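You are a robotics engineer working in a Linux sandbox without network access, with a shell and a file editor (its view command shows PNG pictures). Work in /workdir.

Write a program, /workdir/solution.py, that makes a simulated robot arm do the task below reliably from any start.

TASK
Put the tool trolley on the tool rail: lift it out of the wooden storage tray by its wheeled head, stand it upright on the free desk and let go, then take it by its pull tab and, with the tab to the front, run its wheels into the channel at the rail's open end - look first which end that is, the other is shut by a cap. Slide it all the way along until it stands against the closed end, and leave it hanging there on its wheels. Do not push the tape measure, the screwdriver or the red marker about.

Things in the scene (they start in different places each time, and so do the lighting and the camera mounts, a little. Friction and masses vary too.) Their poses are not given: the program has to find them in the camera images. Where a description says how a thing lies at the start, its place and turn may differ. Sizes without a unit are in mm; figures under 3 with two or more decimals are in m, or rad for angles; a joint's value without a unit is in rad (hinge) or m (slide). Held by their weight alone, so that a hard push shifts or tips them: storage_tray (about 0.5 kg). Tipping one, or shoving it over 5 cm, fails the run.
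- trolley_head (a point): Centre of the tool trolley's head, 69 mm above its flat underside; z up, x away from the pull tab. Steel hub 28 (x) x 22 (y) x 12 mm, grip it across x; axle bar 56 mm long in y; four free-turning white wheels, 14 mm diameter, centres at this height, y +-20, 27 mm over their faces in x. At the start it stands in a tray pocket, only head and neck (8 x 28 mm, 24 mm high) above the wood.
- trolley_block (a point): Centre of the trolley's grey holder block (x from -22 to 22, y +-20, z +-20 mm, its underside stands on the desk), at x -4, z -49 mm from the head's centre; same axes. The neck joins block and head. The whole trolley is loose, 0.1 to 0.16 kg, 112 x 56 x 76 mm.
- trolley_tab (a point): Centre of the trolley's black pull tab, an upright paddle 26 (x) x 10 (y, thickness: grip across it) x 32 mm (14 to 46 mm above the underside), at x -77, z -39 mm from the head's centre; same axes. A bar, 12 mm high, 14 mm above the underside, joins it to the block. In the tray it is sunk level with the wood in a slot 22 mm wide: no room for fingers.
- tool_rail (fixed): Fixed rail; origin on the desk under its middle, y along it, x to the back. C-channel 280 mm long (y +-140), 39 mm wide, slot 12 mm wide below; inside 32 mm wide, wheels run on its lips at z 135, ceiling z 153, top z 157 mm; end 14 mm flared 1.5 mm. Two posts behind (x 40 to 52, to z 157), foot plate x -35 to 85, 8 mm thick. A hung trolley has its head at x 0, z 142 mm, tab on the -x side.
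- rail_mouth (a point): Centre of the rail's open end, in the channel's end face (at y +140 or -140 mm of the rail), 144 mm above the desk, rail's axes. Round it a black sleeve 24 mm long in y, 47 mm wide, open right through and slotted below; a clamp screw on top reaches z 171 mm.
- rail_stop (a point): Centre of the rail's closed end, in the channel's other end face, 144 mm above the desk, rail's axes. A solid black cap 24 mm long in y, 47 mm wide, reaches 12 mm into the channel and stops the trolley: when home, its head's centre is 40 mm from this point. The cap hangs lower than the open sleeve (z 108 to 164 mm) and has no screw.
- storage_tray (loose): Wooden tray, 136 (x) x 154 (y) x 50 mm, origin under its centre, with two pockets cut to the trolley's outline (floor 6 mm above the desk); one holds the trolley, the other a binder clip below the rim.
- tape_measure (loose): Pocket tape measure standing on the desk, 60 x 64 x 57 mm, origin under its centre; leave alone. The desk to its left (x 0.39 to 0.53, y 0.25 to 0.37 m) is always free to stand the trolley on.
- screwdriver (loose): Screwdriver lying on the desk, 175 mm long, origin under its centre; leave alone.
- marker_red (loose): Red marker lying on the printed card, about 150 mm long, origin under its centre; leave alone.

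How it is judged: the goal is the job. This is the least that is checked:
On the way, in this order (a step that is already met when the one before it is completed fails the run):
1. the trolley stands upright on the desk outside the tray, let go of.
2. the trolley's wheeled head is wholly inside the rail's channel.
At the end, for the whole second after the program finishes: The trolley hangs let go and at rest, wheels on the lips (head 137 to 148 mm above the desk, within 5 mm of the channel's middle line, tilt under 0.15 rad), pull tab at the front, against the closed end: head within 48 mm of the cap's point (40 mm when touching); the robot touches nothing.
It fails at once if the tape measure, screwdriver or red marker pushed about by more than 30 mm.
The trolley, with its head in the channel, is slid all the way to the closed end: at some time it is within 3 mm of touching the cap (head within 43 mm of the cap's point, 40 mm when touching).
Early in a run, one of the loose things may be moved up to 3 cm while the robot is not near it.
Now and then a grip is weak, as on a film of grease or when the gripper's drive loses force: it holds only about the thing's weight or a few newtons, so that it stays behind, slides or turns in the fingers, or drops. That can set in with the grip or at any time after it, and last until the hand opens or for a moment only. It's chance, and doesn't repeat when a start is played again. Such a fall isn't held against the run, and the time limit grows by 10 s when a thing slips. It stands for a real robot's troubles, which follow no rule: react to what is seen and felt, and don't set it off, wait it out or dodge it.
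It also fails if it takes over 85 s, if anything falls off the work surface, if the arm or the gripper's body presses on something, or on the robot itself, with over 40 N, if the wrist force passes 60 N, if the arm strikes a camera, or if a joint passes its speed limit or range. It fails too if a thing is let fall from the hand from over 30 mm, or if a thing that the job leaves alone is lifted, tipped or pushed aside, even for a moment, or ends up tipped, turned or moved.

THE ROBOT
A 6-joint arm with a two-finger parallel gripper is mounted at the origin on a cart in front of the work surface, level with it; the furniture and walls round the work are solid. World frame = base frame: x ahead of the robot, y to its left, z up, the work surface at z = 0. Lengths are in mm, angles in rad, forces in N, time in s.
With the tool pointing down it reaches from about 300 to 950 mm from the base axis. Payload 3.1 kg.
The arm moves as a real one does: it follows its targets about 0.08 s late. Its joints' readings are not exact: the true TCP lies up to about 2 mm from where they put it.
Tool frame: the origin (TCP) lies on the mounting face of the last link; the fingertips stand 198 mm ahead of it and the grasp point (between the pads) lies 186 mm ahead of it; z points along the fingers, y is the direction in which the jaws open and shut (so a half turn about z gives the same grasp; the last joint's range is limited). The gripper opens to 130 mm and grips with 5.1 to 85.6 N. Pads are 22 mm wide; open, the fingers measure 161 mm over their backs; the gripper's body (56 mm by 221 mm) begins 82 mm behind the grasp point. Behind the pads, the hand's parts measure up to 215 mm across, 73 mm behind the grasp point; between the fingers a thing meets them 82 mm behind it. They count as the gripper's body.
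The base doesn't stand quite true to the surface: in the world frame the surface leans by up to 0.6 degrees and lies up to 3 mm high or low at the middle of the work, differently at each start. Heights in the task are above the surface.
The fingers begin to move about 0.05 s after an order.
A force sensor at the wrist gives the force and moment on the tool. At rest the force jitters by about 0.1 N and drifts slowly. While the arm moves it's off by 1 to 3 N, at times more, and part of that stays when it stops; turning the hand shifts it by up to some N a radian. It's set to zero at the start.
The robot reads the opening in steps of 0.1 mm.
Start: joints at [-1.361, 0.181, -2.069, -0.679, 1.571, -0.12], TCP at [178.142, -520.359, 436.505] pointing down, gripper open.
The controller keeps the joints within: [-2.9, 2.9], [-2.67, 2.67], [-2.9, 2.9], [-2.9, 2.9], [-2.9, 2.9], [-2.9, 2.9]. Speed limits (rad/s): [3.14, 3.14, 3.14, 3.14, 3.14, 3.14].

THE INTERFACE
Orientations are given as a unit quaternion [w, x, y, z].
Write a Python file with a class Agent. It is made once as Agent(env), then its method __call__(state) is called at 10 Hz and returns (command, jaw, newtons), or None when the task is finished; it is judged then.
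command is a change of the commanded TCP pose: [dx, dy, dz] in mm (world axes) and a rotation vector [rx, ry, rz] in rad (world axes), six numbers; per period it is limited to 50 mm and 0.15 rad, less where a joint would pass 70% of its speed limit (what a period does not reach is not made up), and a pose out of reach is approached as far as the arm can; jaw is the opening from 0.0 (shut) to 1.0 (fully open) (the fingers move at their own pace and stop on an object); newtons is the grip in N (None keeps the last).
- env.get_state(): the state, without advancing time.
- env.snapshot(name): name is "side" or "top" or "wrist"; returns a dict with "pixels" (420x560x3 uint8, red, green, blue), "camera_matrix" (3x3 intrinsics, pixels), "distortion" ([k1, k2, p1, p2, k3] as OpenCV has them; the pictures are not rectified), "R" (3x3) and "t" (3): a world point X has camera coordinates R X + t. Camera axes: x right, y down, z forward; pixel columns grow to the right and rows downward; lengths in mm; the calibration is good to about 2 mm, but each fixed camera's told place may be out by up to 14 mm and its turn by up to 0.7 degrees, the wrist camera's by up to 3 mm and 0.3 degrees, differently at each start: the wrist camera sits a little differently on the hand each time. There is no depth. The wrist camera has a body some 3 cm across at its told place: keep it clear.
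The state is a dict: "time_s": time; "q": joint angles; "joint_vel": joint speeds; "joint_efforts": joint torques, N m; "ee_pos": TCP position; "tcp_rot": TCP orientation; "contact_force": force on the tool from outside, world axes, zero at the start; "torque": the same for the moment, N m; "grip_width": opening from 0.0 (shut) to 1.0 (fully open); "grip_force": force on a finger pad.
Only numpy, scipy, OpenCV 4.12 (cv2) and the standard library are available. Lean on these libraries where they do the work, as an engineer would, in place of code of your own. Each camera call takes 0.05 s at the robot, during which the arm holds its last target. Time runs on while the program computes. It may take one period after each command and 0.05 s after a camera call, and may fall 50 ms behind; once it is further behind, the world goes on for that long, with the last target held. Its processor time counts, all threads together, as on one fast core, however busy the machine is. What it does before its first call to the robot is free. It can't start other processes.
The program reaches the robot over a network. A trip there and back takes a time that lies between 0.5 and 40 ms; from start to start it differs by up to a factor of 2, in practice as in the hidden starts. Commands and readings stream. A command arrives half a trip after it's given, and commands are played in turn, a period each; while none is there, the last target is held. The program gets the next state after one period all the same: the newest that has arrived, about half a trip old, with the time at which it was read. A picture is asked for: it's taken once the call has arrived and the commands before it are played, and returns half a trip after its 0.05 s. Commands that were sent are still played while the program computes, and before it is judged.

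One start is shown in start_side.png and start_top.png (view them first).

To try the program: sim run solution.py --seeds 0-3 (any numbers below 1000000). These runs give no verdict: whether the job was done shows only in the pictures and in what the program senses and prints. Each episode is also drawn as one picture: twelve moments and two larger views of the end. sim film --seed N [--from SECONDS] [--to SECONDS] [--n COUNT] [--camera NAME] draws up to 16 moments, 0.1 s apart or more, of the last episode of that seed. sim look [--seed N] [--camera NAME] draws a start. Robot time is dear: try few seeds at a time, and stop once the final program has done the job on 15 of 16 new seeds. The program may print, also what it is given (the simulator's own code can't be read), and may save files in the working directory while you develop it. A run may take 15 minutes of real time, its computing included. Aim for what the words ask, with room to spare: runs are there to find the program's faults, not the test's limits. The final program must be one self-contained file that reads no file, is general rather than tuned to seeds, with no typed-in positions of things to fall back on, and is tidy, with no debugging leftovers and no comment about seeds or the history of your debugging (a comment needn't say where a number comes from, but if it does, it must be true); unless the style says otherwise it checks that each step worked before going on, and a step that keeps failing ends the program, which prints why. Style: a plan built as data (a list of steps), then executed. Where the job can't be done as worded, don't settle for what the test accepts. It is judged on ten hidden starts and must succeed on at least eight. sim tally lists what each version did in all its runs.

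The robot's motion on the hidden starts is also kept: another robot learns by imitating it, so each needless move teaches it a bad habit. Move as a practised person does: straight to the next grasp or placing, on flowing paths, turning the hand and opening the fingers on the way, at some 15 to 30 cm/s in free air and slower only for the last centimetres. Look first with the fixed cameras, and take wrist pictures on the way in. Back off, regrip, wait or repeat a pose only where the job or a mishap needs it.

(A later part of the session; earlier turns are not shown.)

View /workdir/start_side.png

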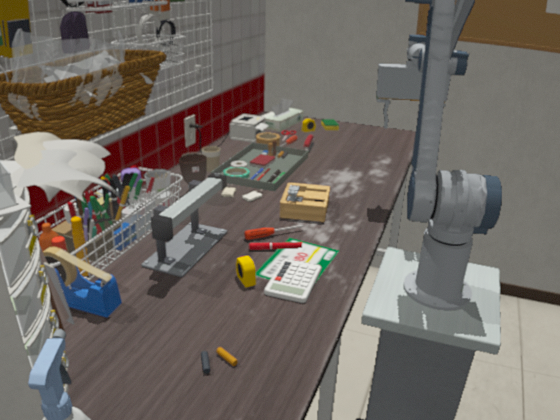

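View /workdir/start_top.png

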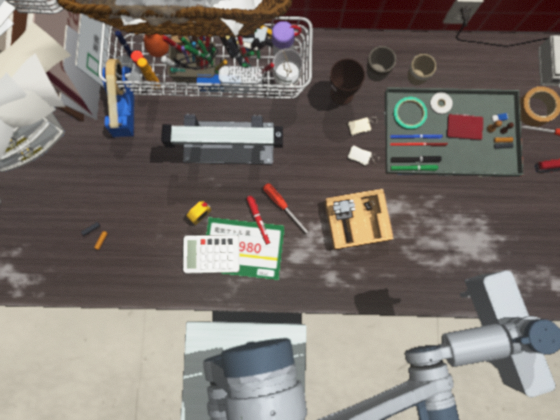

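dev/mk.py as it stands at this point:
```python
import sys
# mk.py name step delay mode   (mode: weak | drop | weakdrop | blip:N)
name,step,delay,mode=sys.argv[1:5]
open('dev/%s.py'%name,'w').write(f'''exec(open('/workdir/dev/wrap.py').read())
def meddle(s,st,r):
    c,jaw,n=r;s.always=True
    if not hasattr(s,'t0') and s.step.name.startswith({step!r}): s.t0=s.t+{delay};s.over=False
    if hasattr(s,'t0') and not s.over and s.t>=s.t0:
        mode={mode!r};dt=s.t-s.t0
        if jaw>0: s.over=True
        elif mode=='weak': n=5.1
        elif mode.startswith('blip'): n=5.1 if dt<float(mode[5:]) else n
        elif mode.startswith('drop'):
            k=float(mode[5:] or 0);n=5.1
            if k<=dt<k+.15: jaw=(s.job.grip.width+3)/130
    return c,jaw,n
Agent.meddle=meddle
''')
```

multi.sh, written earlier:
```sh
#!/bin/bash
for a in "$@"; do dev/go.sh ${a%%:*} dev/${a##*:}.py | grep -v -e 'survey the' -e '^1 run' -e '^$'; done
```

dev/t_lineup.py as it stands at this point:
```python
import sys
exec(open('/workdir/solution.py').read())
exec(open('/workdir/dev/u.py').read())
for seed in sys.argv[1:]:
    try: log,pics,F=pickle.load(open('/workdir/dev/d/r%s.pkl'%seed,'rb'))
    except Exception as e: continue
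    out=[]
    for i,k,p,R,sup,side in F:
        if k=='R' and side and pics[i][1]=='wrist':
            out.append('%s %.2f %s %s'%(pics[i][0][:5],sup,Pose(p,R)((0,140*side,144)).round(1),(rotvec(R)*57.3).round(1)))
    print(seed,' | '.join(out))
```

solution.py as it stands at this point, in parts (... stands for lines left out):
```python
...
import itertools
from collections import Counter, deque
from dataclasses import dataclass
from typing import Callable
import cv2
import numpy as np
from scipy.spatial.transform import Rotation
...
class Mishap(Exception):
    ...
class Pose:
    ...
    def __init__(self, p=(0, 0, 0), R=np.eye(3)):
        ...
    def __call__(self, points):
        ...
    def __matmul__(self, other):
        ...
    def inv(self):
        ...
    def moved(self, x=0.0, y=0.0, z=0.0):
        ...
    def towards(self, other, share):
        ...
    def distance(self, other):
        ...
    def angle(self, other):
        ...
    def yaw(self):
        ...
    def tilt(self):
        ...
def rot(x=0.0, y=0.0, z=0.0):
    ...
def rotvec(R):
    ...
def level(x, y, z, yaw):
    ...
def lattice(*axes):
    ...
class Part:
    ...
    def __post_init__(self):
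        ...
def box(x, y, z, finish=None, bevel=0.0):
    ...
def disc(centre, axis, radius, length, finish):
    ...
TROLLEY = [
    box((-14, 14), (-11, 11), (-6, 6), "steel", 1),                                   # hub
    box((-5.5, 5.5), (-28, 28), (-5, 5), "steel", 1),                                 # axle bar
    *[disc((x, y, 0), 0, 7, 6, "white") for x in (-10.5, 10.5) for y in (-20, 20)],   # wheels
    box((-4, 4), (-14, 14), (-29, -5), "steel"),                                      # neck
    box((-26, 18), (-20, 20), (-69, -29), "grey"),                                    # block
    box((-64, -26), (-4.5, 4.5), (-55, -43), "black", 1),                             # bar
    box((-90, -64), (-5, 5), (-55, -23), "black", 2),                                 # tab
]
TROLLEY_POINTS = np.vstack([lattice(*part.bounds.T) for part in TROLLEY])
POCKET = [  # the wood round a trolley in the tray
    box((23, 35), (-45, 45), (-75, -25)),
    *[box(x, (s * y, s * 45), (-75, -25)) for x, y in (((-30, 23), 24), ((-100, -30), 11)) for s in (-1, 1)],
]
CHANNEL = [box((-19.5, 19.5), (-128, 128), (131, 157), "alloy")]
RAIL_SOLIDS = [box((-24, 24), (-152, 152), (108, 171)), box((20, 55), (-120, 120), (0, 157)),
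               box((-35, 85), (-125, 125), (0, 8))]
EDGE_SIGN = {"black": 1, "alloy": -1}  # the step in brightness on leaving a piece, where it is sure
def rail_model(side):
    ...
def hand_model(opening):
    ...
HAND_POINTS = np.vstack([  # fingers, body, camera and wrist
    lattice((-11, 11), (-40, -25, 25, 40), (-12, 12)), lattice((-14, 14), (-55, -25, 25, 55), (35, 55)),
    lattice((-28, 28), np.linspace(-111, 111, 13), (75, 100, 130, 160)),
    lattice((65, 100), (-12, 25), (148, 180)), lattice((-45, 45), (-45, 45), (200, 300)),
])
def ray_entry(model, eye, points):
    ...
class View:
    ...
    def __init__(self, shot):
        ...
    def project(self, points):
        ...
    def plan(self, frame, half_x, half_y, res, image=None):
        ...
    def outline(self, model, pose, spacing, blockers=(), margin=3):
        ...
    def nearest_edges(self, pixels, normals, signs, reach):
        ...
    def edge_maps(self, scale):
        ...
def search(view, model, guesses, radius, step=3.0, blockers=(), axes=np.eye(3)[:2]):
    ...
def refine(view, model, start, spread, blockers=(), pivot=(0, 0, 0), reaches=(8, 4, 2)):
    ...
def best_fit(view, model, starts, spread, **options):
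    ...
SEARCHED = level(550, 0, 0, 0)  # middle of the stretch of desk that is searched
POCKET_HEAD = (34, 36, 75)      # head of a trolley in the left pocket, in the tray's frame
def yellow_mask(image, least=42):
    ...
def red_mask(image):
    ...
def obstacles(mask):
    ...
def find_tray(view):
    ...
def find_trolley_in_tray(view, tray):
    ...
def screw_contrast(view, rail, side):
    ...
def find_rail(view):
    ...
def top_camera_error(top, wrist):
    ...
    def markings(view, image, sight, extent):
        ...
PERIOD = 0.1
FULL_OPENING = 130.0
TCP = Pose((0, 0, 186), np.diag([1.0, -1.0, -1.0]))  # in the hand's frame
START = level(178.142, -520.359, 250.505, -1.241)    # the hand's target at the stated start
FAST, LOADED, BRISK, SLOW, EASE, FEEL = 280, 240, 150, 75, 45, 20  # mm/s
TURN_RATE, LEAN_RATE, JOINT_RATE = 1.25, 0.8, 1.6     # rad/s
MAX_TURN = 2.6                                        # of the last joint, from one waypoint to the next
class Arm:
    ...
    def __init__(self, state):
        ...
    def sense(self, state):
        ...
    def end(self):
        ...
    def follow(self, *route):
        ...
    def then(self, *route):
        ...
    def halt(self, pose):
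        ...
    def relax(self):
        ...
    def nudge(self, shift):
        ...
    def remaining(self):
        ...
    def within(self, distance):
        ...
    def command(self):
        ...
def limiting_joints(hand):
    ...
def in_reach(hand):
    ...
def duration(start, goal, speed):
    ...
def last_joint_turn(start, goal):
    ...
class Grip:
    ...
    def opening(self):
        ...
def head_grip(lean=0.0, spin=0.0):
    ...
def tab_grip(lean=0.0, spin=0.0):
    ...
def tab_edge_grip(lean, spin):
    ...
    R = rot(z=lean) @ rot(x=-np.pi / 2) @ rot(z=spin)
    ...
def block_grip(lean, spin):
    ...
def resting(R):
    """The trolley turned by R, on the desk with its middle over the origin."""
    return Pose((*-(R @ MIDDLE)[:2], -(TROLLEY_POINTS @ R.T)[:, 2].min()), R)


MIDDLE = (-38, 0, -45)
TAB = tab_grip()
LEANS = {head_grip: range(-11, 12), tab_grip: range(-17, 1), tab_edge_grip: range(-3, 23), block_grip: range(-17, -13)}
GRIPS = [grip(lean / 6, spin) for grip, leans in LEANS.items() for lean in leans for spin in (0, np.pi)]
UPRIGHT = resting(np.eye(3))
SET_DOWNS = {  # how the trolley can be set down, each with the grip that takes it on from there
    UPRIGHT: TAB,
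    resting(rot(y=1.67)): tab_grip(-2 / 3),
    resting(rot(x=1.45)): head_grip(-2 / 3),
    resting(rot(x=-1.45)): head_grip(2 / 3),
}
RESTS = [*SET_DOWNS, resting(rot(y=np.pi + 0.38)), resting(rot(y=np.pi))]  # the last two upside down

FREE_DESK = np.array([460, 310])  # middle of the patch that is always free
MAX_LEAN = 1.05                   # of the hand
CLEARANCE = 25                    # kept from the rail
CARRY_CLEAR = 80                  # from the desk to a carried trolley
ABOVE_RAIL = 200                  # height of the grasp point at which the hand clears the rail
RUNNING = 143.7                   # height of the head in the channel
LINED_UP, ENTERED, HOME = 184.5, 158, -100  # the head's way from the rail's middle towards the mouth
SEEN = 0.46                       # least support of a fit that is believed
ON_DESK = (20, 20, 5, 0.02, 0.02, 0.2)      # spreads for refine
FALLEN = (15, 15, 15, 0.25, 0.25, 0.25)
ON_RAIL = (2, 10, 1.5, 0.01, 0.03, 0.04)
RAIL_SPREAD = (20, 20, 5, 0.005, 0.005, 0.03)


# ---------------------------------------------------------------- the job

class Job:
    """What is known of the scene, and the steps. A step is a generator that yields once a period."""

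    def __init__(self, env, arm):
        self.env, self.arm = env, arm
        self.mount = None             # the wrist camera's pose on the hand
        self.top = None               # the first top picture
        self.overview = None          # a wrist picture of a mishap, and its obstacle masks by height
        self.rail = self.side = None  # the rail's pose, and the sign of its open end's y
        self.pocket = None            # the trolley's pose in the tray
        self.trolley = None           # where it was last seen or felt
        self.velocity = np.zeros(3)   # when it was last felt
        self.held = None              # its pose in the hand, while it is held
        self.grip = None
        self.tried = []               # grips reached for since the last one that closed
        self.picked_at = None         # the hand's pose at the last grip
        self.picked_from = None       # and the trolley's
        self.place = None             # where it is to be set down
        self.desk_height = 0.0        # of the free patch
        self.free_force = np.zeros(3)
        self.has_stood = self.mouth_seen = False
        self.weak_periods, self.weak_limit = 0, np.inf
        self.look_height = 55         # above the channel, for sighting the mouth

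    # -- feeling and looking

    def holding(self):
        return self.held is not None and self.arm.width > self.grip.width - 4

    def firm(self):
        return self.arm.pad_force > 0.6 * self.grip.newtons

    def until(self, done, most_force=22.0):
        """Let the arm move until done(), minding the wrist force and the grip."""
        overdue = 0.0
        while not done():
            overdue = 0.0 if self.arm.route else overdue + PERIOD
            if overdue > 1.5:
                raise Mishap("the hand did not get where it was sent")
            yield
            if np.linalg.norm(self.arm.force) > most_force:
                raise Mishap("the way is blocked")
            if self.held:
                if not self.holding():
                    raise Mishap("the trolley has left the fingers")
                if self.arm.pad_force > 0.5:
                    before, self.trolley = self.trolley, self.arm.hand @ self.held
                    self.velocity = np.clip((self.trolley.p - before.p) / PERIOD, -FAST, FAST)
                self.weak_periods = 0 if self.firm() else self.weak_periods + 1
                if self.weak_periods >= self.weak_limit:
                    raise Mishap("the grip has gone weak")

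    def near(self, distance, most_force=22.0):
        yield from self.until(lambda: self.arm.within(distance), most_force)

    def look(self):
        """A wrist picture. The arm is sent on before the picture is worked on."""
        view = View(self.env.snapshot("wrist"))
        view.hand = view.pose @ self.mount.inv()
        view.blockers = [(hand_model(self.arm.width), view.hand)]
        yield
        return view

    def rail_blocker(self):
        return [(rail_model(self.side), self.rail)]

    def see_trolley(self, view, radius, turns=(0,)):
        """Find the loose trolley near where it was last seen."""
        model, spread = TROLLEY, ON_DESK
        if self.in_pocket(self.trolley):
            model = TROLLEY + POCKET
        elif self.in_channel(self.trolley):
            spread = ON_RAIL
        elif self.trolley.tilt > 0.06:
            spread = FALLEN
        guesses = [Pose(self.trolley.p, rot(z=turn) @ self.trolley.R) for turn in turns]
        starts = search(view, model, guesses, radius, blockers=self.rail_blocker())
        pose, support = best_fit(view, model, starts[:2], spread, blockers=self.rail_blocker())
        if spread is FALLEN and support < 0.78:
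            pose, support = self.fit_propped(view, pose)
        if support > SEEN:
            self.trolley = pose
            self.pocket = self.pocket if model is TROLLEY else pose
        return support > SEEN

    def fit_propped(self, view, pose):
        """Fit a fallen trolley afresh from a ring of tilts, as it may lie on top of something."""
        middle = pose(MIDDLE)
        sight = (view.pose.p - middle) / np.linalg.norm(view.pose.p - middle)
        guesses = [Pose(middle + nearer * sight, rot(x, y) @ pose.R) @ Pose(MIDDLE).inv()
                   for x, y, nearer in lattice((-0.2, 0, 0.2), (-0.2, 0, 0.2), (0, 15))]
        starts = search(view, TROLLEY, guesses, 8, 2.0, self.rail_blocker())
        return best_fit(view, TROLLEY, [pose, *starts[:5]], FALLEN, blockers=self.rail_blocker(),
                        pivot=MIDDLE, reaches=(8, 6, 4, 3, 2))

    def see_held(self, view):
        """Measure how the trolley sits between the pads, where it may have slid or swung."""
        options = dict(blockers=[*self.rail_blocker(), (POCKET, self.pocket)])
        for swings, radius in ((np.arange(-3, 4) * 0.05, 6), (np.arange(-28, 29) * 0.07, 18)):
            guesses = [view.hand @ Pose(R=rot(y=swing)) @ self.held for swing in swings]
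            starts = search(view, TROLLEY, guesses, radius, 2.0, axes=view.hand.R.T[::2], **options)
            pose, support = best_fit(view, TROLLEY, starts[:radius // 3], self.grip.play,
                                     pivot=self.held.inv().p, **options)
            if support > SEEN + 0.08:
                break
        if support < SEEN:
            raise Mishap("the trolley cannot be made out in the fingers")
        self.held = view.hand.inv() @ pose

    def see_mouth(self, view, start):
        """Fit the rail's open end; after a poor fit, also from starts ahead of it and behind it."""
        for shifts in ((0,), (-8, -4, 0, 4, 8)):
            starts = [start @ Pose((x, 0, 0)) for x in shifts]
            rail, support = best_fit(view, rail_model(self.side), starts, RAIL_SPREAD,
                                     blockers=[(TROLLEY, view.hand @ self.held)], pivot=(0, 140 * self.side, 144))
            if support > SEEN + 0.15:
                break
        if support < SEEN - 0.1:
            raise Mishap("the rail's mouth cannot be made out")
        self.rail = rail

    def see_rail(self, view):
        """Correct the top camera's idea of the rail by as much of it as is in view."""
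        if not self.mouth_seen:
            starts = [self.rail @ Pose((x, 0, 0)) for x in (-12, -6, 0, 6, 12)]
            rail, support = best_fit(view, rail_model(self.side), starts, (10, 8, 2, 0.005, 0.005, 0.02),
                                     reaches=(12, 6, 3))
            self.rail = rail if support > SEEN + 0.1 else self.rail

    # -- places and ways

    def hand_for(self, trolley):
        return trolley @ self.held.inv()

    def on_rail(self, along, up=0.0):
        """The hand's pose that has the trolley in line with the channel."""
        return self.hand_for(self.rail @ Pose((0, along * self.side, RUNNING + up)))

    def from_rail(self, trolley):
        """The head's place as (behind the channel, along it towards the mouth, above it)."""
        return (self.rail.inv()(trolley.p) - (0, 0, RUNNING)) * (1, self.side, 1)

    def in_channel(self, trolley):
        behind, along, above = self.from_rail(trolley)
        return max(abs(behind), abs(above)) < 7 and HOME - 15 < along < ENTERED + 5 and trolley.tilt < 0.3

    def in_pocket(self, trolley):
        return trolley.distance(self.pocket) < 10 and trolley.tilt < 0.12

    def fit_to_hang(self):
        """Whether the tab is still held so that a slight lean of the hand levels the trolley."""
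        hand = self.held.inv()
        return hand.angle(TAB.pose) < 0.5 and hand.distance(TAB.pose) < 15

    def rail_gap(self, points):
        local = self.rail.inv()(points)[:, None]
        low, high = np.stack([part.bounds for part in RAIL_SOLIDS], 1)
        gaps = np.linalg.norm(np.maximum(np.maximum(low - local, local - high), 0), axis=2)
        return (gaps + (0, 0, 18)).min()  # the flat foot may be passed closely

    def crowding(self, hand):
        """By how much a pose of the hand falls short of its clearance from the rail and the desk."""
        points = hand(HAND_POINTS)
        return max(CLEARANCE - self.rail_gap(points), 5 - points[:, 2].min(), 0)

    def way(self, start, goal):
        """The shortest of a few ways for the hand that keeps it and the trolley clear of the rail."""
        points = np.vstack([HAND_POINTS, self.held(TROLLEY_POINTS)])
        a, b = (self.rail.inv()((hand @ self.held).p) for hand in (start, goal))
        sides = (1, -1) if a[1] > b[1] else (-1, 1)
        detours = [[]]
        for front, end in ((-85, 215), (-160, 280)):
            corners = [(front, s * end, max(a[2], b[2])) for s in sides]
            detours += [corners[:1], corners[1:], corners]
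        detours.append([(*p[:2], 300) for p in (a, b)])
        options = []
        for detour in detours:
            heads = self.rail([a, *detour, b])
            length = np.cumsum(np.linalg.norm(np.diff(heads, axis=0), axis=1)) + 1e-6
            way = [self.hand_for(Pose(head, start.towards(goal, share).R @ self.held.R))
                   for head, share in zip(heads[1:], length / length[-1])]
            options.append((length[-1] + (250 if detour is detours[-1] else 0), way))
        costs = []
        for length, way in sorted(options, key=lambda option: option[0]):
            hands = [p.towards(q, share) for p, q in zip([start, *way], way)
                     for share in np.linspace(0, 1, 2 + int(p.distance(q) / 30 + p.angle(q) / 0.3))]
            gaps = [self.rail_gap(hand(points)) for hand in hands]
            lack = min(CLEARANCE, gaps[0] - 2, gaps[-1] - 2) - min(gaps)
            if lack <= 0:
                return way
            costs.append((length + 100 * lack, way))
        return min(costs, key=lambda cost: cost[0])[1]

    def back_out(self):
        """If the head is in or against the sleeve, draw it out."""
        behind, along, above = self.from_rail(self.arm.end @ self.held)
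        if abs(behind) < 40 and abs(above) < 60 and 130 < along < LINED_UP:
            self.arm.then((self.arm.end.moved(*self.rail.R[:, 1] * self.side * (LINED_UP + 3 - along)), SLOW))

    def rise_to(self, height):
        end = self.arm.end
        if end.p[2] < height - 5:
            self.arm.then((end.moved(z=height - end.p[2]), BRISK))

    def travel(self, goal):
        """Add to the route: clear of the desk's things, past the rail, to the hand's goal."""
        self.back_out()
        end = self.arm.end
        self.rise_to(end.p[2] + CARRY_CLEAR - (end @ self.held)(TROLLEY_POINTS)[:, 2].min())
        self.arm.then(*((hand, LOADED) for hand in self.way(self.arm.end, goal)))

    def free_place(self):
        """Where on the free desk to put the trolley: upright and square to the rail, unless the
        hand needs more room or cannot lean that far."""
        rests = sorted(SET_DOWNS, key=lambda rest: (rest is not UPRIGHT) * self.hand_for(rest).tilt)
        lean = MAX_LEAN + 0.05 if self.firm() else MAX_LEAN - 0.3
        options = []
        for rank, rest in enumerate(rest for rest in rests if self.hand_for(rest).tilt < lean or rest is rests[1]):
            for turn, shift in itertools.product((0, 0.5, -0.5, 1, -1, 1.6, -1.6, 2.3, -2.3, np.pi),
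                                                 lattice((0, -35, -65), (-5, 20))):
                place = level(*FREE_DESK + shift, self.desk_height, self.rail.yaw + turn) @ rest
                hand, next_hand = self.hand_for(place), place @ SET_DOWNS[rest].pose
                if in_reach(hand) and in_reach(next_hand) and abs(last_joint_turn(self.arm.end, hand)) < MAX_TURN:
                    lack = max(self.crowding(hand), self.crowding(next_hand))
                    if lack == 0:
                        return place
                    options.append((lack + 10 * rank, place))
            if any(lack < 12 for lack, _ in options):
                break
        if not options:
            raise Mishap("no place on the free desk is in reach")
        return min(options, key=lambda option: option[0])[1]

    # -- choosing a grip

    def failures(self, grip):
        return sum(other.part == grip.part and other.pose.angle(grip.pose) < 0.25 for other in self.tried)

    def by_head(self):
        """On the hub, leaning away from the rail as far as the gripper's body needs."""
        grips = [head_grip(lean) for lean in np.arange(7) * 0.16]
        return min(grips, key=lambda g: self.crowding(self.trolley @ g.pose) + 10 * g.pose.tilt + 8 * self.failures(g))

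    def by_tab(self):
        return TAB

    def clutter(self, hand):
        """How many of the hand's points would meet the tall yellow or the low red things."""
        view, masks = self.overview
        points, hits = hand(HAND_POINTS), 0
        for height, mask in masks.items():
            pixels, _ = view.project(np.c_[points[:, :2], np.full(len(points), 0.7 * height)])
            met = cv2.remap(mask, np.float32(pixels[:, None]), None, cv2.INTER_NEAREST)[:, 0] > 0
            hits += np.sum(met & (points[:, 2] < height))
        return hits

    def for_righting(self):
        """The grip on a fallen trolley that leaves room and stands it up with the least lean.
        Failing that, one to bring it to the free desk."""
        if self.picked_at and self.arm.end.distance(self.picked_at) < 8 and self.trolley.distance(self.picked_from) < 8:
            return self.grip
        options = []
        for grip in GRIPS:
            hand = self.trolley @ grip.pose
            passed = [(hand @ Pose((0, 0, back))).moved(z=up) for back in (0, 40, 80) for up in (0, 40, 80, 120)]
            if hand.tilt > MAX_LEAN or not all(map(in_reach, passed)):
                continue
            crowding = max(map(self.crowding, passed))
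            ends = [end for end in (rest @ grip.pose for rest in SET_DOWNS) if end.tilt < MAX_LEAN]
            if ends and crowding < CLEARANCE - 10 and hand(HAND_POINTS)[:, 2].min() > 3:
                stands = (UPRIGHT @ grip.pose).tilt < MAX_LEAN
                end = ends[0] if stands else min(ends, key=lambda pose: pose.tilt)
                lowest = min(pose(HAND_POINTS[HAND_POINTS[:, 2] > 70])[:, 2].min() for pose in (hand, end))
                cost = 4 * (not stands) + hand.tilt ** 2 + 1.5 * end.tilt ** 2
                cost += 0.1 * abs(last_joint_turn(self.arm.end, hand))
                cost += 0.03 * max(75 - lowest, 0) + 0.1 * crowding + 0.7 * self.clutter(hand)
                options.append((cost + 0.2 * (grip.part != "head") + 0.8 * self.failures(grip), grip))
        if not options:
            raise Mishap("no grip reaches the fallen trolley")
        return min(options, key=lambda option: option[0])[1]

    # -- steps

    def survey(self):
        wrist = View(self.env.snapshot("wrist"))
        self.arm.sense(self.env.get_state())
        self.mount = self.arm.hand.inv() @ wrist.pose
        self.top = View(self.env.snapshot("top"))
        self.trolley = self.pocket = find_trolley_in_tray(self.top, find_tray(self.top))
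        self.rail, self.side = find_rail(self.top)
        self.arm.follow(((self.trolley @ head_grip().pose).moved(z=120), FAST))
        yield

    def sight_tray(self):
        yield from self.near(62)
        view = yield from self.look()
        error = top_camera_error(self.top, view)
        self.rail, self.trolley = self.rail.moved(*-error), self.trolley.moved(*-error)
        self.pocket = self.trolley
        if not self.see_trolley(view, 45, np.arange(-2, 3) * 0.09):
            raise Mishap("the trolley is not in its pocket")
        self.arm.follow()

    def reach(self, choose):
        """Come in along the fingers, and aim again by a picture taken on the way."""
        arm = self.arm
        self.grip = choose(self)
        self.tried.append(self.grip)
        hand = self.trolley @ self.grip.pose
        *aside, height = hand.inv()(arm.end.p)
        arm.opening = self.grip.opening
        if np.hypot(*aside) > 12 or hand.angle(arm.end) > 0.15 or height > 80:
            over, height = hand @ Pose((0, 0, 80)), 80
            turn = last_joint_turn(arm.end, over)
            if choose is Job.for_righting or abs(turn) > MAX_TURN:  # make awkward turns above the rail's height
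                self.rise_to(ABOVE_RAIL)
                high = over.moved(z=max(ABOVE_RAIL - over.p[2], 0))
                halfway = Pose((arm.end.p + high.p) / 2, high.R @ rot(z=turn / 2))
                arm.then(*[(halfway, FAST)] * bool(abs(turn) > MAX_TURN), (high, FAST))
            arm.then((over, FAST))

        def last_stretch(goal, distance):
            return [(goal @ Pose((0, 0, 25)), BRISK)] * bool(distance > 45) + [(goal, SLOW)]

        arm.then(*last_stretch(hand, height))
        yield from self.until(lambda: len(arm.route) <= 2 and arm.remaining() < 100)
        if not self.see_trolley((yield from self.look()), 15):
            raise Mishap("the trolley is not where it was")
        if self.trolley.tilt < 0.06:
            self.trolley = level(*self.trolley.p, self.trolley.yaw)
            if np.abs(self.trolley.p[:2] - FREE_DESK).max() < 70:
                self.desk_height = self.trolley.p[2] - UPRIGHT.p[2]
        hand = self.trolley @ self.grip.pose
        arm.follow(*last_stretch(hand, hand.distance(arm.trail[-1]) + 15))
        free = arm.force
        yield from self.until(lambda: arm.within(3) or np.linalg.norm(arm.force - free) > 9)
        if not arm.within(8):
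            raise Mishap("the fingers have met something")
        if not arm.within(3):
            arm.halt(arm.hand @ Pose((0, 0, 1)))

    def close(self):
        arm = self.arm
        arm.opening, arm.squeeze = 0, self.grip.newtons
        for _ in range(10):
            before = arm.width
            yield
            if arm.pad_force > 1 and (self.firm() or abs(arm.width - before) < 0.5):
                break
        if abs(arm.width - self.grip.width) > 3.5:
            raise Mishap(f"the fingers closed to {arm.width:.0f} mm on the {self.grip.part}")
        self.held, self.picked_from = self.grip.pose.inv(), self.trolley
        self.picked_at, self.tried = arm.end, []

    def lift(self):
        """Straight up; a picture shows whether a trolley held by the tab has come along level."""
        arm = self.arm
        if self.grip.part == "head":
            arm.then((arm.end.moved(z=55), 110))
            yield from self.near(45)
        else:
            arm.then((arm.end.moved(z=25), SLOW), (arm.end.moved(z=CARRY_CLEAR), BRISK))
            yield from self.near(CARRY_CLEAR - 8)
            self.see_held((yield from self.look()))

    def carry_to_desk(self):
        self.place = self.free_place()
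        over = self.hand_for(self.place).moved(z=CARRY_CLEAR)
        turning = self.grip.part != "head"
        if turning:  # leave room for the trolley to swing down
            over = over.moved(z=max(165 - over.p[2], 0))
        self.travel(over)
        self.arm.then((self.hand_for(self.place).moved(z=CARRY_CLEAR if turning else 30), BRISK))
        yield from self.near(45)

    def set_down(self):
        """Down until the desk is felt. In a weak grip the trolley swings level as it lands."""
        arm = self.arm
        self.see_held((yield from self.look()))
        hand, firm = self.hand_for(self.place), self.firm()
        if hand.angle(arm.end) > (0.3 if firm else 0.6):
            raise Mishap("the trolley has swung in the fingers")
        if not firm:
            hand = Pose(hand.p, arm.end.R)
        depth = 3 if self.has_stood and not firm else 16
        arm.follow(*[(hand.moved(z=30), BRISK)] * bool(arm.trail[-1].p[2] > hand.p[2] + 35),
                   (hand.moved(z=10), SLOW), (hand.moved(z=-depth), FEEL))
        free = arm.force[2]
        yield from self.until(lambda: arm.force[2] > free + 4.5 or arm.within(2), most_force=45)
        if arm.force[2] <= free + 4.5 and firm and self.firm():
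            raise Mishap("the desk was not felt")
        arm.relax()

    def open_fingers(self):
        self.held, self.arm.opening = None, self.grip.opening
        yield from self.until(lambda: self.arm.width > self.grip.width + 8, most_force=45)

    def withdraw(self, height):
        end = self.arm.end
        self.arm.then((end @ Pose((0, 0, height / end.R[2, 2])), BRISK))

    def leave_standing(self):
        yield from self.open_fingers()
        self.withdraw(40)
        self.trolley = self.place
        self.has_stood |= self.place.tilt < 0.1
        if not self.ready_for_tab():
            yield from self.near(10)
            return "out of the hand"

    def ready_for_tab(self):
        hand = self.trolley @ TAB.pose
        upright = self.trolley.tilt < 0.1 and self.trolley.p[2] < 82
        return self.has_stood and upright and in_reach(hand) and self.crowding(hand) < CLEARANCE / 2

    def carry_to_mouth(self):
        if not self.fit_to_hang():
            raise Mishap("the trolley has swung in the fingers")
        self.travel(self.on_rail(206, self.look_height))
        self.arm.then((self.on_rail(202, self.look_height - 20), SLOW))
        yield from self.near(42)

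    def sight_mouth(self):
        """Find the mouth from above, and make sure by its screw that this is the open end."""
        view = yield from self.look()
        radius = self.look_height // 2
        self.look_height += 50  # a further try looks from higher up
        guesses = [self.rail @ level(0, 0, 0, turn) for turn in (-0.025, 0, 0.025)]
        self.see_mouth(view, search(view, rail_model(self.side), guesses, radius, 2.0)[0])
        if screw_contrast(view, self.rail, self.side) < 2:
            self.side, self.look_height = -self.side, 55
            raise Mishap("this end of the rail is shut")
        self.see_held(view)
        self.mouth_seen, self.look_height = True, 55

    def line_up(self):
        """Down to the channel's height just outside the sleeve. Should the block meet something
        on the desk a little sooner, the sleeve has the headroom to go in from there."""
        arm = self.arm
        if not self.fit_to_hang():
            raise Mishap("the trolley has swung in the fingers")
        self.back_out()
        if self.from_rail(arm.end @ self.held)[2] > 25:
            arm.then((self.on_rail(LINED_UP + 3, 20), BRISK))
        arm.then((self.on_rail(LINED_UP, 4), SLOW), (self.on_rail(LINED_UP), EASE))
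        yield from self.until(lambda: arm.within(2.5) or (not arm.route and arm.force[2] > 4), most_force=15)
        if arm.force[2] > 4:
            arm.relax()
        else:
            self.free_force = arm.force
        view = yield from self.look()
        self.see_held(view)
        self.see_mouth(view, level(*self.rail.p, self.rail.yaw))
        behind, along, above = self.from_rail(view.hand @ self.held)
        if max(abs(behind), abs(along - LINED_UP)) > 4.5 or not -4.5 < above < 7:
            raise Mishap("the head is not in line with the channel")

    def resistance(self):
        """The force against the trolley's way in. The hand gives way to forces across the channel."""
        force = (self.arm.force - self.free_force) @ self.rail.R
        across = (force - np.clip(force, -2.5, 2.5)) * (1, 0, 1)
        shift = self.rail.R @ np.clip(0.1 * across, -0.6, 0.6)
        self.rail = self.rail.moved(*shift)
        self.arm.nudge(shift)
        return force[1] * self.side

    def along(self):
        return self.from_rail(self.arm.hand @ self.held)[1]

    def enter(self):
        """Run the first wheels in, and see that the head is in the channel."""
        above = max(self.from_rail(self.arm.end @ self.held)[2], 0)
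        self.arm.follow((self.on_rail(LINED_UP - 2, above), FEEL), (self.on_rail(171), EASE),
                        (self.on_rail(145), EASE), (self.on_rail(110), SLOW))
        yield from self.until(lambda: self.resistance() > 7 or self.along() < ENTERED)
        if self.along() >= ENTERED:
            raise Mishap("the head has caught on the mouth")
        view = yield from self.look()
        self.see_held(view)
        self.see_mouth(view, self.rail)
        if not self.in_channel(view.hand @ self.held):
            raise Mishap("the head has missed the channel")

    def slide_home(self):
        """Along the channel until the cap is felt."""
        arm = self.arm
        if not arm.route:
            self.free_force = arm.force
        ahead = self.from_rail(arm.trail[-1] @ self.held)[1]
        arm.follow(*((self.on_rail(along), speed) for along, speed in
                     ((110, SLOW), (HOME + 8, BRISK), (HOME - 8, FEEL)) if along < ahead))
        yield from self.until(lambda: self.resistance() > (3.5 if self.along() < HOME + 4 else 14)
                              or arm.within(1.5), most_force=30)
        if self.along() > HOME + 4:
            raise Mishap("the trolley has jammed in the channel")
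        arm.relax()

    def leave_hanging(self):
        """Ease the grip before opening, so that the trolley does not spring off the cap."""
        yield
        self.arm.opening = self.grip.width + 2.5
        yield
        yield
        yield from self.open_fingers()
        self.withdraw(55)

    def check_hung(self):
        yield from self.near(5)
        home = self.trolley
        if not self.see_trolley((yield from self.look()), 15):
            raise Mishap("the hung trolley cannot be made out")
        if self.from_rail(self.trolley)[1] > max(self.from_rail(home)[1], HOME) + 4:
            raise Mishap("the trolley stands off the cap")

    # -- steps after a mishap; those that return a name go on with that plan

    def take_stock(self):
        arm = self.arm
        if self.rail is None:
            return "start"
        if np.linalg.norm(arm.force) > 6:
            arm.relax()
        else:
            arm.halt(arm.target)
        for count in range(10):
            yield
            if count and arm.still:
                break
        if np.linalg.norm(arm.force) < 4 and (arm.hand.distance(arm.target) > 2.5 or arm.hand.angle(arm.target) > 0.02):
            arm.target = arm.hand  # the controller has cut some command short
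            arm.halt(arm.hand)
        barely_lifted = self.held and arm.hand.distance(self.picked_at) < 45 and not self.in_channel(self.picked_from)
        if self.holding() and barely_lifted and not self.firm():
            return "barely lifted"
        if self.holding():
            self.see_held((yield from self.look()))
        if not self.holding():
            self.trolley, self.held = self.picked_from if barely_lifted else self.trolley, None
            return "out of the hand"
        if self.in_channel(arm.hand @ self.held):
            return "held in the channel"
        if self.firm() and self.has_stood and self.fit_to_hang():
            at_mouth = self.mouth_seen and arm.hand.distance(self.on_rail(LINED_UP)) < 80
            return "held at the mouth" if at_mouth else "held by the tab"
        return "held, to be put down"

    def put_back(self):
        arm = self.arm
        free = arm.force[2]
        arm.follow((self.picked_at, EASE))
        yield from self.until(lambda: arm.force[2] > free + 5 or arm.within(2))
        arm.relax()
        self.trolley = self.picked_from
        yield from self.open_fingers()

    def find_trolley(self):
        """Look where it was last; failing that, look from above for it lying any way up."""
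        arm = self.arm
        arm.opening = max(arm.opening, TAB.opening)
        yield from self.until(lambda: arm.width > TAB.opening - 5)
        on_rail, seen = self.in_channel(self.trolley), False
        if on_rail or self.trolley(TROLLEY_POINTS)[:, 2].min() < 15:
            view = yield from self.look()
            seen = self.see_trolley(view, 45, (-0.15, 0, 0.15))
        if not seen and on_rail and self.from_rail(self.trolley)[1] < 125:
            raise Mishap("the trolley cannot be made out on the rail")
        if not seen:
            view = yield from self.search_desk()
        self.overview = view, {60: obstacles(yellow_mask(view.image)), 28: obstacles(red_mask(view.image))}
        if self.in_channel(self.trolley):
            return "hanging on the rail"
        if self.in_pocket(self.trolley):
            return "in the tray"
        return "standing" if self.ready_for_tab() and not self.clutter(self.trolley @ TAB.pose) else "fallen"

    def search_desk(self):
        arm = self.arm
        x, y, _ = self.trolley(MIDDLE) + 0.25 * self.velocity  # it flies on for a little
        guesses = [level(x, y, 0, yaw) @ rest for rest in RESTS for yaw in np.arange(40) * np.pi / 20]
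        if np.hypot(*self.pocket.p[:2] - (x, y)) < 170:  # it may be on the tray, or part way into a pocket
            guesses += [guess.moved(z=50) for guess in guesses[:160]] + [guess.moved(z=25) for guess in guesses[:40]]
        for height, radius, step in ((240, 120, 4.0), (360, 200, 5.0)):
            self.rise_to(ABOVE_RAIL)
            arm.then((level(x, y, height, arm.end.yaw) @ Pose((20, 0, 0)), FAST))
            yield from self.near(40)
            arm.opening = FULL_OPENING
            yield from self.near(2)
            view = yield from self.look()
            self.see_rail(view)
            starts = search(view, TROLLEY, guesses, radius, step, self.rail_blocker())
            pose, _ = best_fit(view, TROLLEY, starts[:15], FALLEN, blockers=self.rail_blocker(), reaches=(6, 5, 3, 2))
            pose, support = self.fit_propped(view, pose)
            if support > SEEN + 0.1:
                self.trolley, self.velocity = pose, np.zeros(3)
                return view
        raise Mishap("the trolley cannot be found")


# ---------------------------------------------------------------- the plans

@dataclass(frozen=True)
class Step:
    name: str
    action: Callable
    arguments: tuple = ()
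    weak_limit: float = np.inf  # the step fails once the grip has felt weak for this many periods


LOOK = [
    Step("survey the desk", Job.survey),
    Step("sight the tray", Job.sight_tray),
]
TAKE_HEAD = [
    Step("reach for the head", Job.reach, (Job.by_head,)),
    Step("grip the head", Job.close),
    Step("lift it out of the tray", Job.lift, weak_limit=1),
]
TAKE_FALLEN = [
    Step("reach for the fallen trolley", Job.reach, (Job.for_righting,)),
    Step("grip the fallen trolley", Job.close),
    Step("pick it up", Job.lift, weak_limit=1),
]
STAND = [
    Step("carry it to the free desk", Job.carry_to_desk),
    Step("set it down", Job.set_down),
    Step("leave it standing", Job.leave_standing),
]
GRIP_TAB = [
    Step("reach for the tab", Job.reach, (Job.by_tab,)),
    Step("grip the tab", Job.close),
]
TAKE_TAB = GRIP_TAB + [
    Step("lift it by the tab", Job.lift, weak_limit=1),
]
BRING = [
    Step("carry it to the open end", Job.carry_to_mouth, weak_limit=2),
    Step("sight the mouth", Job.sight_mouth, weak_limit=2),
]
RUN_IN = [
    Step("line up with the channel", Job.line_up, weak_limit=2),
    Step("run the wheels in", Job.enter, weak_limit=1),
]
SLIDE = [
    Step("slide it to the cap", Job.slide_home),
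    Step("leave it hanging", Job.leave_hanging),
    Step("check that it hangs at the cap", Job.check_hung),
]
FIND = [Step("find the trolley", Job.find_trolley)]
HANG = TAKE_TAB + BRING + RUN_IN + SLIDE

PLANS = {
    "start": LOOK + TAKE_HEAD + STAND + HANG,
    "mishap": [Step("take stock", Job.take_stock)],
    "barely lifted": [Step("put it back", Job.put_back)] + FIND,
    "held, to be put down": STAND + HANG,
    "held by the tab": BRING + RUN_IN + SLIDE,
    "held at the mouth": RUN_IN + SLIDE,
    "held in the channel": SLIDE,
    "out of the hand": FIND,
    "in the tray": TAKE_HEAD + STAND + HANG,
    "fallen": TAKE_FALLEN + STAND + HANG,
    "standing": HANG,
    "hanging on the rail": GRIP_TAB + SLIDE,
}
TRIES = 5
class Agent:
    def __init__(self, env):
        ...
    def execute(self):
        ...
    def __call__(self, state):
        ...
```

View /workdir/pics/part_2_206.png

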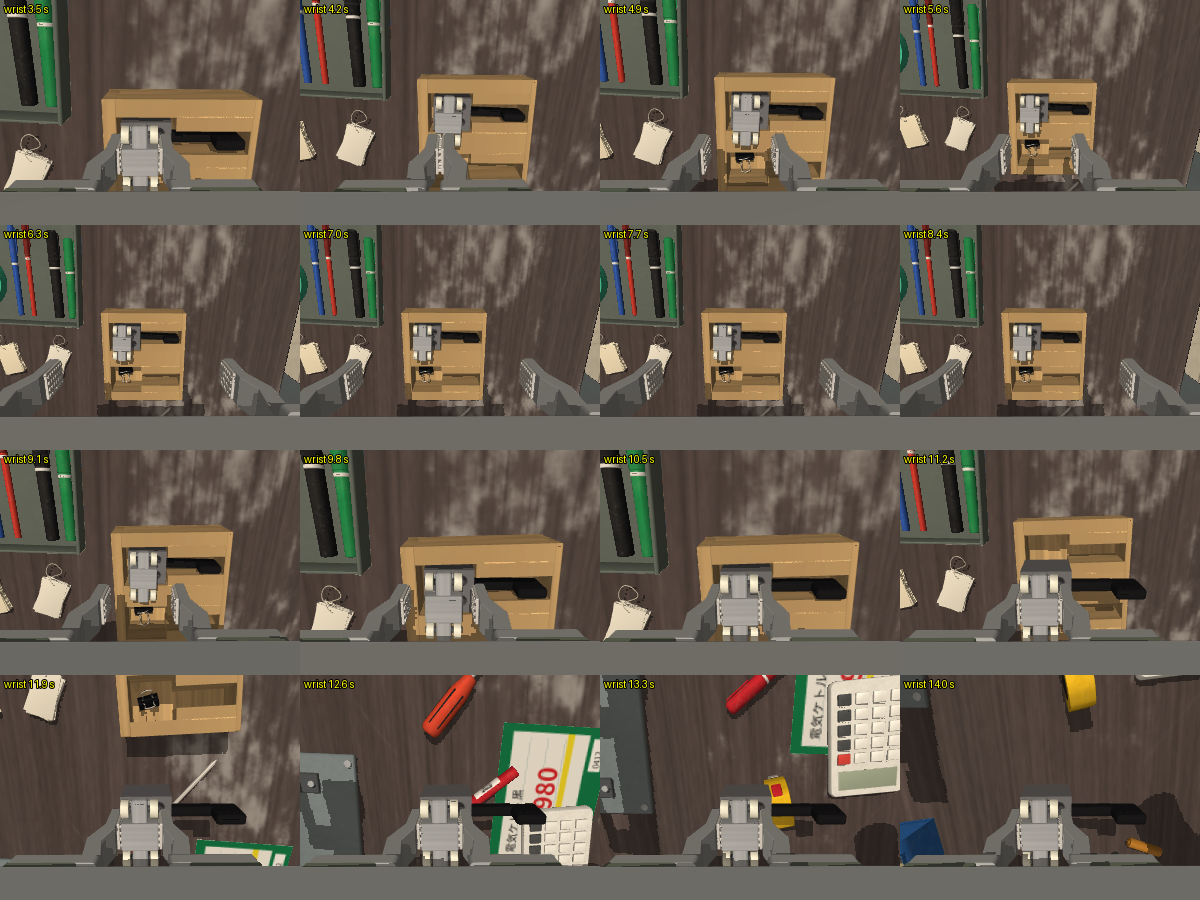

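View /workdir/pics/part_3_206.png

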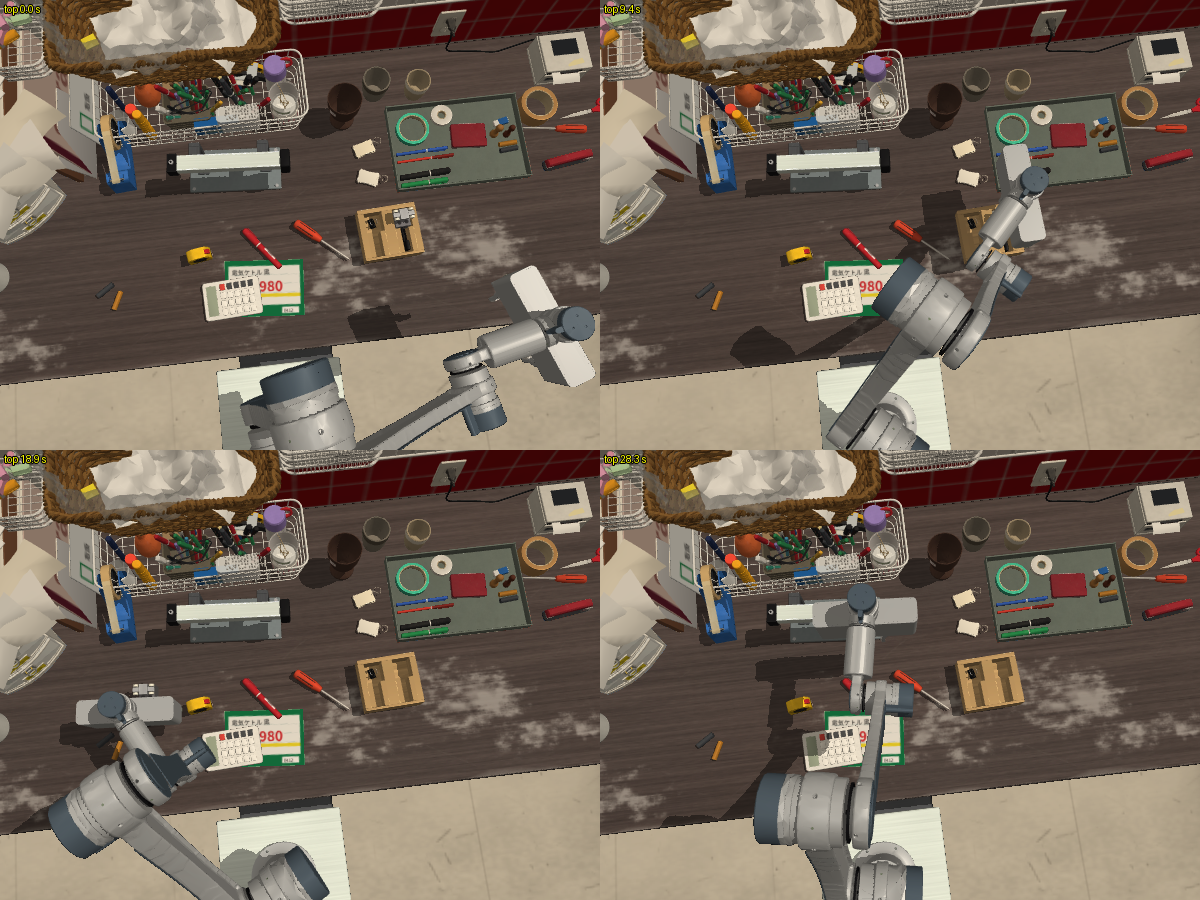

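```bash
cd /workdir && sim film --seed 206 --from 3.0 --to 4.5 --n 16 --camera wrist; cat > dev/t_sl.py <<'P'
import sys,glob
exec(open('/workdir/solution.py').read())
exec(open('/workdir/dev/u.py').read())
for seed in [0,2,4,5,6,7,8,10,11,*range(20,32),101,105,144,165]:
    log,pics,F=pickle.load(open('/workdir/dev/d/r%s.pkl'%seed,'rb'))
    w=[(l['step'][:14],round(l['st']['time_s'],1),round(l['st']['grip_force'])) for l in log if l.get('held') is not None and l['cmd'] and l['cmd'][1]==0 and l['st']['grip_force']<40]
    st=[l['step'] for l in log];ts=[(st[i-1][:18],round(log[i]['st']['time_s'],1)) for i in range(1,len(st)) if st[i]=='take stock'!=st[i-1]]
    print(seed,w[:3],len(w),ts)
P
python3 dev/t_sl.py
```

```text
picture: /workdir/pics/part_4_206.png
Traceback (most recent call last):
  File "/workdir/dev/t_sl.py", line 5, in <module>
    log,pics,F=pickle.load(open('/workdir/dev/d/r%s.pkl'%seed,'rb'))
    ^^^^^^^^^^
ValueError: not enough values to unpack (expected 3, got 2)
```

```bash
cd /workdir && sed -i 's/log,pics,F=pickle.load(\(.*\))$/log=pickle.load(\1)[0]/' dev/t_sl.py && python3 dev/t_sl.py
```

View /workdir/pics/part_4_206.png

```text
0 [('stand', 6.6, 10)] 1 []
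2 [('carry', 11.8, 34)] 1 []
4 [('take stock', 12.7, 5), ('take stock', 12.8, 5), ('take stock', 12.9, 5)] 40 [('carry it to the op', 12.7)]
5 [('lift_out', 3.0, 3), ('lift_out', 3.1, 3), ('lift_out', 3.2, 3)] 4 []
6 [('carry', 10.6, 26), ('carry', 10.7, 24), ('carry', 10.8, 24)] 3 []
7 [('take stock', 3.5, 34), ('take stock', 3.6, 8), ('take stock', 3.8, 8)] 13 [('lift it out of the', 3.5), ('run the wheels in', 15.7)]
8 [] 0 []
10 [('take stock', 11.1, 34), ('take stock', 11.2, 4), ('put it back', 11.3, 3)] 55 [('lift it by the tab', 11.1), ('run the wheels in', 16.4), ('set it down', 18.5)]
11 [('slide it to th', 16.2, 5), ('slide it to th', 16.4, 5), ('slide it to th', 16.4, 5)] 22 []
20 [('carry it to th', 5.3, 14), ('take stock', 11.8, 34), ('take stock', 11.9, 18)] 8 [('lift it by the tab', 11.8)]
21 [] 0 []
22 [] 0 []
23 [('take stock', 3.2, 26), ('take stock', 3.3, 14), ('put it back', 3.4, 14)] 57 [('lift it out of the', 3.2), ('carry it to the op', 14.9)]
24 [] 0 [('line up with the c', 14.1)]
25 [] 0 [('sight the mouth', 15.2)]
26 [] 0 []
27 [] 0 []
28 [('take stock', 12.5, 25)] 1 [('carry it to the op', 12.5)]
29 [] 0 []
30 [('take stock', 11.9, 19), ('take stock', 12.0, 3), ('put it back', 12.1, 3)] 21 [('lift it by the tab', 11.9), ('lift it by the tab', 13.7), ('lift it by the tab', 15.6)]
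31 [] 0 []
101 [('take stock', 3.5, 32), ('take stock', 3.6, 30), ('put it back', 3.8, 30)] 15 [('lift it out of the', 3.5), ('lift it by the tab', 14.9)]
105 [('take stock', 3.1, 22), ('take stock', 3.2, 19), ('put it back', 3.3, 19)] 10 [('lift it out of the', 3.1)]
144 [] 0 []
165 [] 0 []
```

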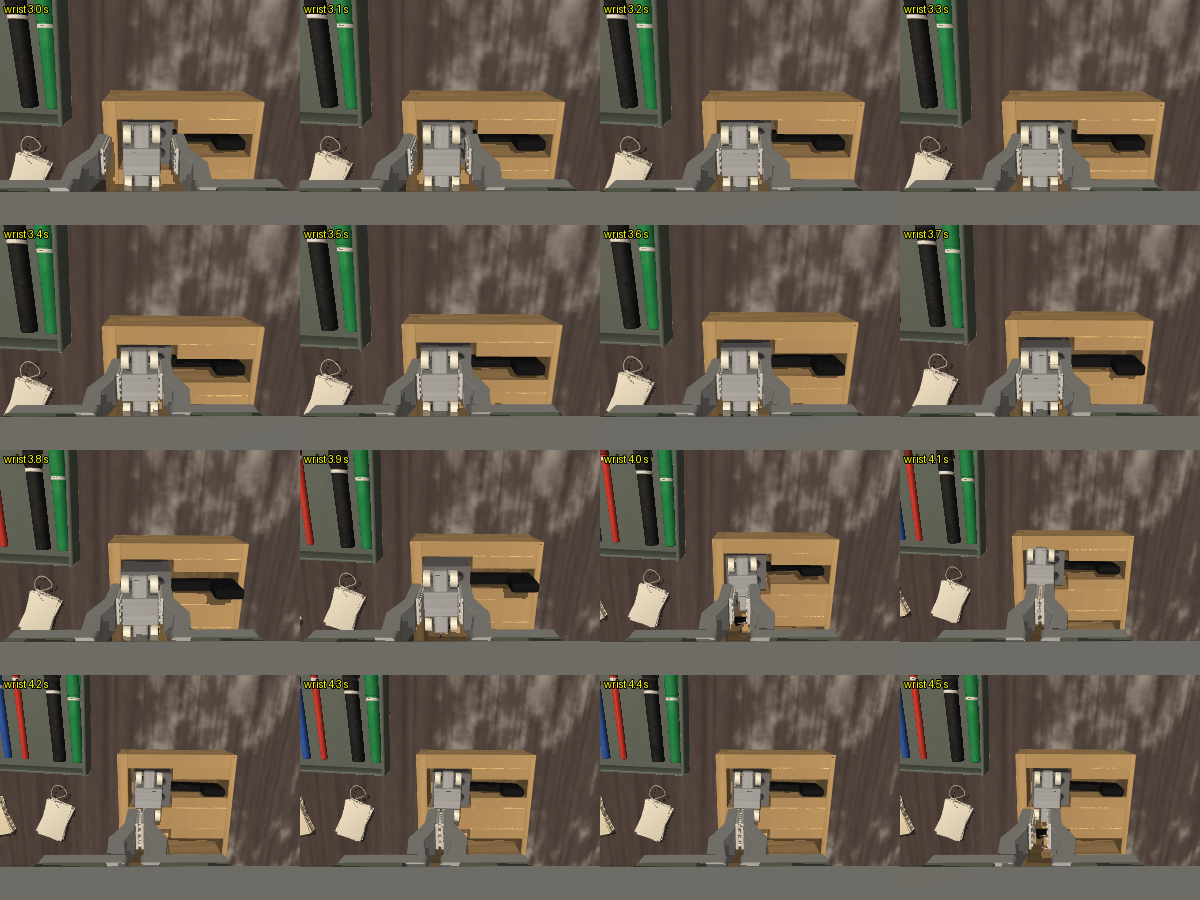

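```bash
cd /workdir && cat > dev/t_sl2.py <<'P'
import sys,glob
exec(open('/workdir/solution.py').read())
exec(open('/workdir/dev/u.py').read())
for seed in [7,10,11,*range(20,32),101,105,144,165]:
    D=pickle.load(open('/workdir/dev/d/r%s.pkl'%seed,'rb'));log,pics,F=D
    mount=hand_of(pics[0][3]).inv()@View(pics[0][2]).pose
    segs=[];cur=[]
    for l in log:
        if l.get('held') is not None and l['cmd'] and l['cmd'][1]==0: cur.append(l['st']['grip_force']/l['cmd'][2])
        elif cur: segs.append(cur);cur=[]
    def brief(c):
        o=[]
        for x in np.round(c,1):
            if o and o[-1][0]==x:o[-1][1]+=1
            else:o.append([x,1])
        return ' '.join('%.1fx%d'%tuple(a) for a in o)
    sw=[]
    for i,k,p,R,sup,side in F:
        if k=='T' and pics[i][0][:10] in('lift it by','sight the ','line up wi','run the wh') and pics[i][0]!='sight the tray':
            h=View(pics[i][2]).pose@mount.inv();e=TAB.pose@h.inv()@Pose(p,R)
            sw.append('%s z%.0f %.1f'%(pics[i][0][:3],h.p[2],np.degrees(rotvec(e.R)[1])))
    print(seed,' || '.join(map(brief,segs)),'\n     ',sw)
P
python3 dev/t_sl2.py
```

```text
7 1.0x1 0.6x1 0.1x6 || 1.0x38 || 1.0x28 0.5x1 0.3x5 1.0x23 || 1.0x64 
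      ['lif z45 0.4', 'sig z157 0.3', 'lin z108 0.4', 'lif z46 0.3', 'sig z162 0.4', 'lin z112 -0.4', 'run z110 0.1']
10 1.0x46 || 1.0x2 0.4x1 0.0x6 || 1.0x31 15.6x1 1.0x48 || 1.0x57 || 1.0x64 
      ['lif z43 0.6', 'sig z155 0.6', 'lin z102 0.6', 'lif z41 0.6', 'sig z150 0.6', 'lin z101 0.6', 'run z100 0.7']
11 1.0x54 || 1.0x42 15.7x1 1.0x19 1.1x3 
      ['lif z36 0.3', 'sig z151 0.2', 'lin z102 0.3', 'run z99 0.2']
20 1.0x23 0.2x1 1.0x29 || 1.0x2 0.4x1 0.2x6 || 1.0x77 
      ['lif z41 -0.0', 'sig z159 0.0', 'lin z108 0.0', 'run z106 -0.1']
21 1.0x50 || 1.0x81 
      ['lif z40 0.8', 'sig z157 0.8', 'lin z104 0.8', 'run z103 0.8']
22 0.8x1 1.0x53 || 1.0x82 
      ['lif z37 0.3', 'sig z159 0.4', 'lin z101 0.4', 'run z100 0.4']
23 0.8x1 1.0x1 0.4x1 0.2x7 || 0.8x1 1.0x10 0.6x1 0.4x48 || 1.0x8 0.6x1 1.0x59 
      ['lif z43 0.5', 'sig z159 10.8', 'lin z108 10.8', 'run z107 10.8']
24 1.0x53 || 1.0x13 0.7x1 1.0x51 
      ['lif z43 0.0', 'sig z149 3.0', 'lin z106 7.0', 'lin z107 7.0', 'run z106 7.3']
25 0.8x1 1.0x52 || 1.0x114 
      ['lif z39 1.2', 'sig z157 0.8', 'lin z101 1.0', 'run z101 0.9']
26 0.8x1 1.0x59 || 1.0x85 
      ['lif z38 0.5', 'sig z158 0.4', 'lin z102 0.5', 'run z102 0.4']
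27 0.7x1 1.0x56 || 1.0x80 
      ['lif z44 -0.0', 'sig z158 0.1', 'lin z105 0.0', 'run z105 0.0']
28 1.0x50 || 1.0x12 0.3x1 1.0x53 
      ['lif z43 -0.2', 'sig z154 11.3', 'lin z109 11.2', 'run z108 11.0']
29 1.0x52 || 1.0x79 
      ['lif z40 0.1', 'sig z157 0.1', 'lin z107 0.1', 'run z107 0.1']
30 1.0x54 || 1.0x2 0.2x1 0.0x6 || 1.0x2 0.2x1 0.1x6 || 1.0x2 0.4x1 0.3x6 || 1.0x65 
      ['lif z37 -0.1', 'sig z155 -0.1', 'lin z103 -0.2', 'run z102 -0.2']
31 0.8x1 1.0x57 || 1.0x60 
      ['lif z43 -0.3', 'sig z147 -0.2', 'lin z107 -0.2', 'run z106 -0.2']
101 1.0x2 0.5x8 || 1.0x61 || 1.0x2 0.2x1 0.1x6 || 1.0x76 
      ['lif z38 -0.1', 'sig z158 -0.0', 'lin z104 0.0', 'run z103 -0.0']
105 1.0x2 0.4x1 0.3x7 || 1.0x7 0.6x1 0.2x1 1.0x39 || 1.0x65 
      ['lif z43 0.6', 'sig z159 0.5', 'lin z103 0.6', 'run z103 0.7']
144 1.0x59 || 1.0x63 
      ['lif z41 0.1', 'sig z153 0.1', 'lin z104 0.2', 'run z103 0.1']
165 0.8x1 1.0x53 || 1.0x81 
      ['lif z37 0.1', 'sig z159 0.1', 'lin z103 0.1', 'run z102 0.2']
```

```bash
cd /workdir && python3 - <<'P'
s=open('solution.py').read()
old='''            self.trolley, self.held = self.picked_from if barely_lifted else self.trolley, None
            return "out of the hand"
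'''
new='''            if barely_lifted:
                self.trolley = self.picked_from
            elif (np.abs(self.trolley.p - self.pocket.p) < (5, 5, 50)).all():  # the pocket guides it back down
                self.trolley = self.pocket
            self.held = None
            return "out of the hand"
'''
assert old in s
open('solution.py','w').write(s.replace(old,new))
P
python3 dev/mk.py mH "carry it to the free" 0.0 drop:0.1; dev/multi.sh 206:mH | grep -v -E '^\s+\. [^cf]'
```

```text
seed 206: ran (28.26 s, 0.07 s of it while the program computed)
  peaks (forces smoothed over 0.04 s; joint_speed as a share of its limit): {'wrist_N': 18.79, 'joint_speed': 0.39}
  printed:
       !! weak carry it to the free desk 3.75 5.1 27.8
    'carry it to the free desk' failed: the trolley has left the fingers.
    -- find the trolley 4.5
         . find the trolley 5.0 T 0.76 [ 490.15 -369.89   68.76] [ 0.72 -0.4   4.11]
    -- reach for the head 5.0
    'lift it out of the tray' failed: the grip has gone weak.
       !! weak take stock 6.73 30.1 27.6
    -- put it back 6.9
         . find the trolley 8.0 T 0.81 [ 490.82 -369.18   69.44] [ 0.2  -0.42  3.89]
    -- reach for the head 8.0
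         . check that it hangs  25.4 T 0.66 onrail [ -2.18 -99.87 143.57] [ 0.16 -0.29  0.9 ]
    The trolley hangs against the closed end.
         . check that it hangs  26.9 T 0.65 onrail [ -1.96 -99.45 143.73] [-0.01 -0.18  1.17]
seed 206 drawn, picture: /workdir/pics/film_72_206.png
```

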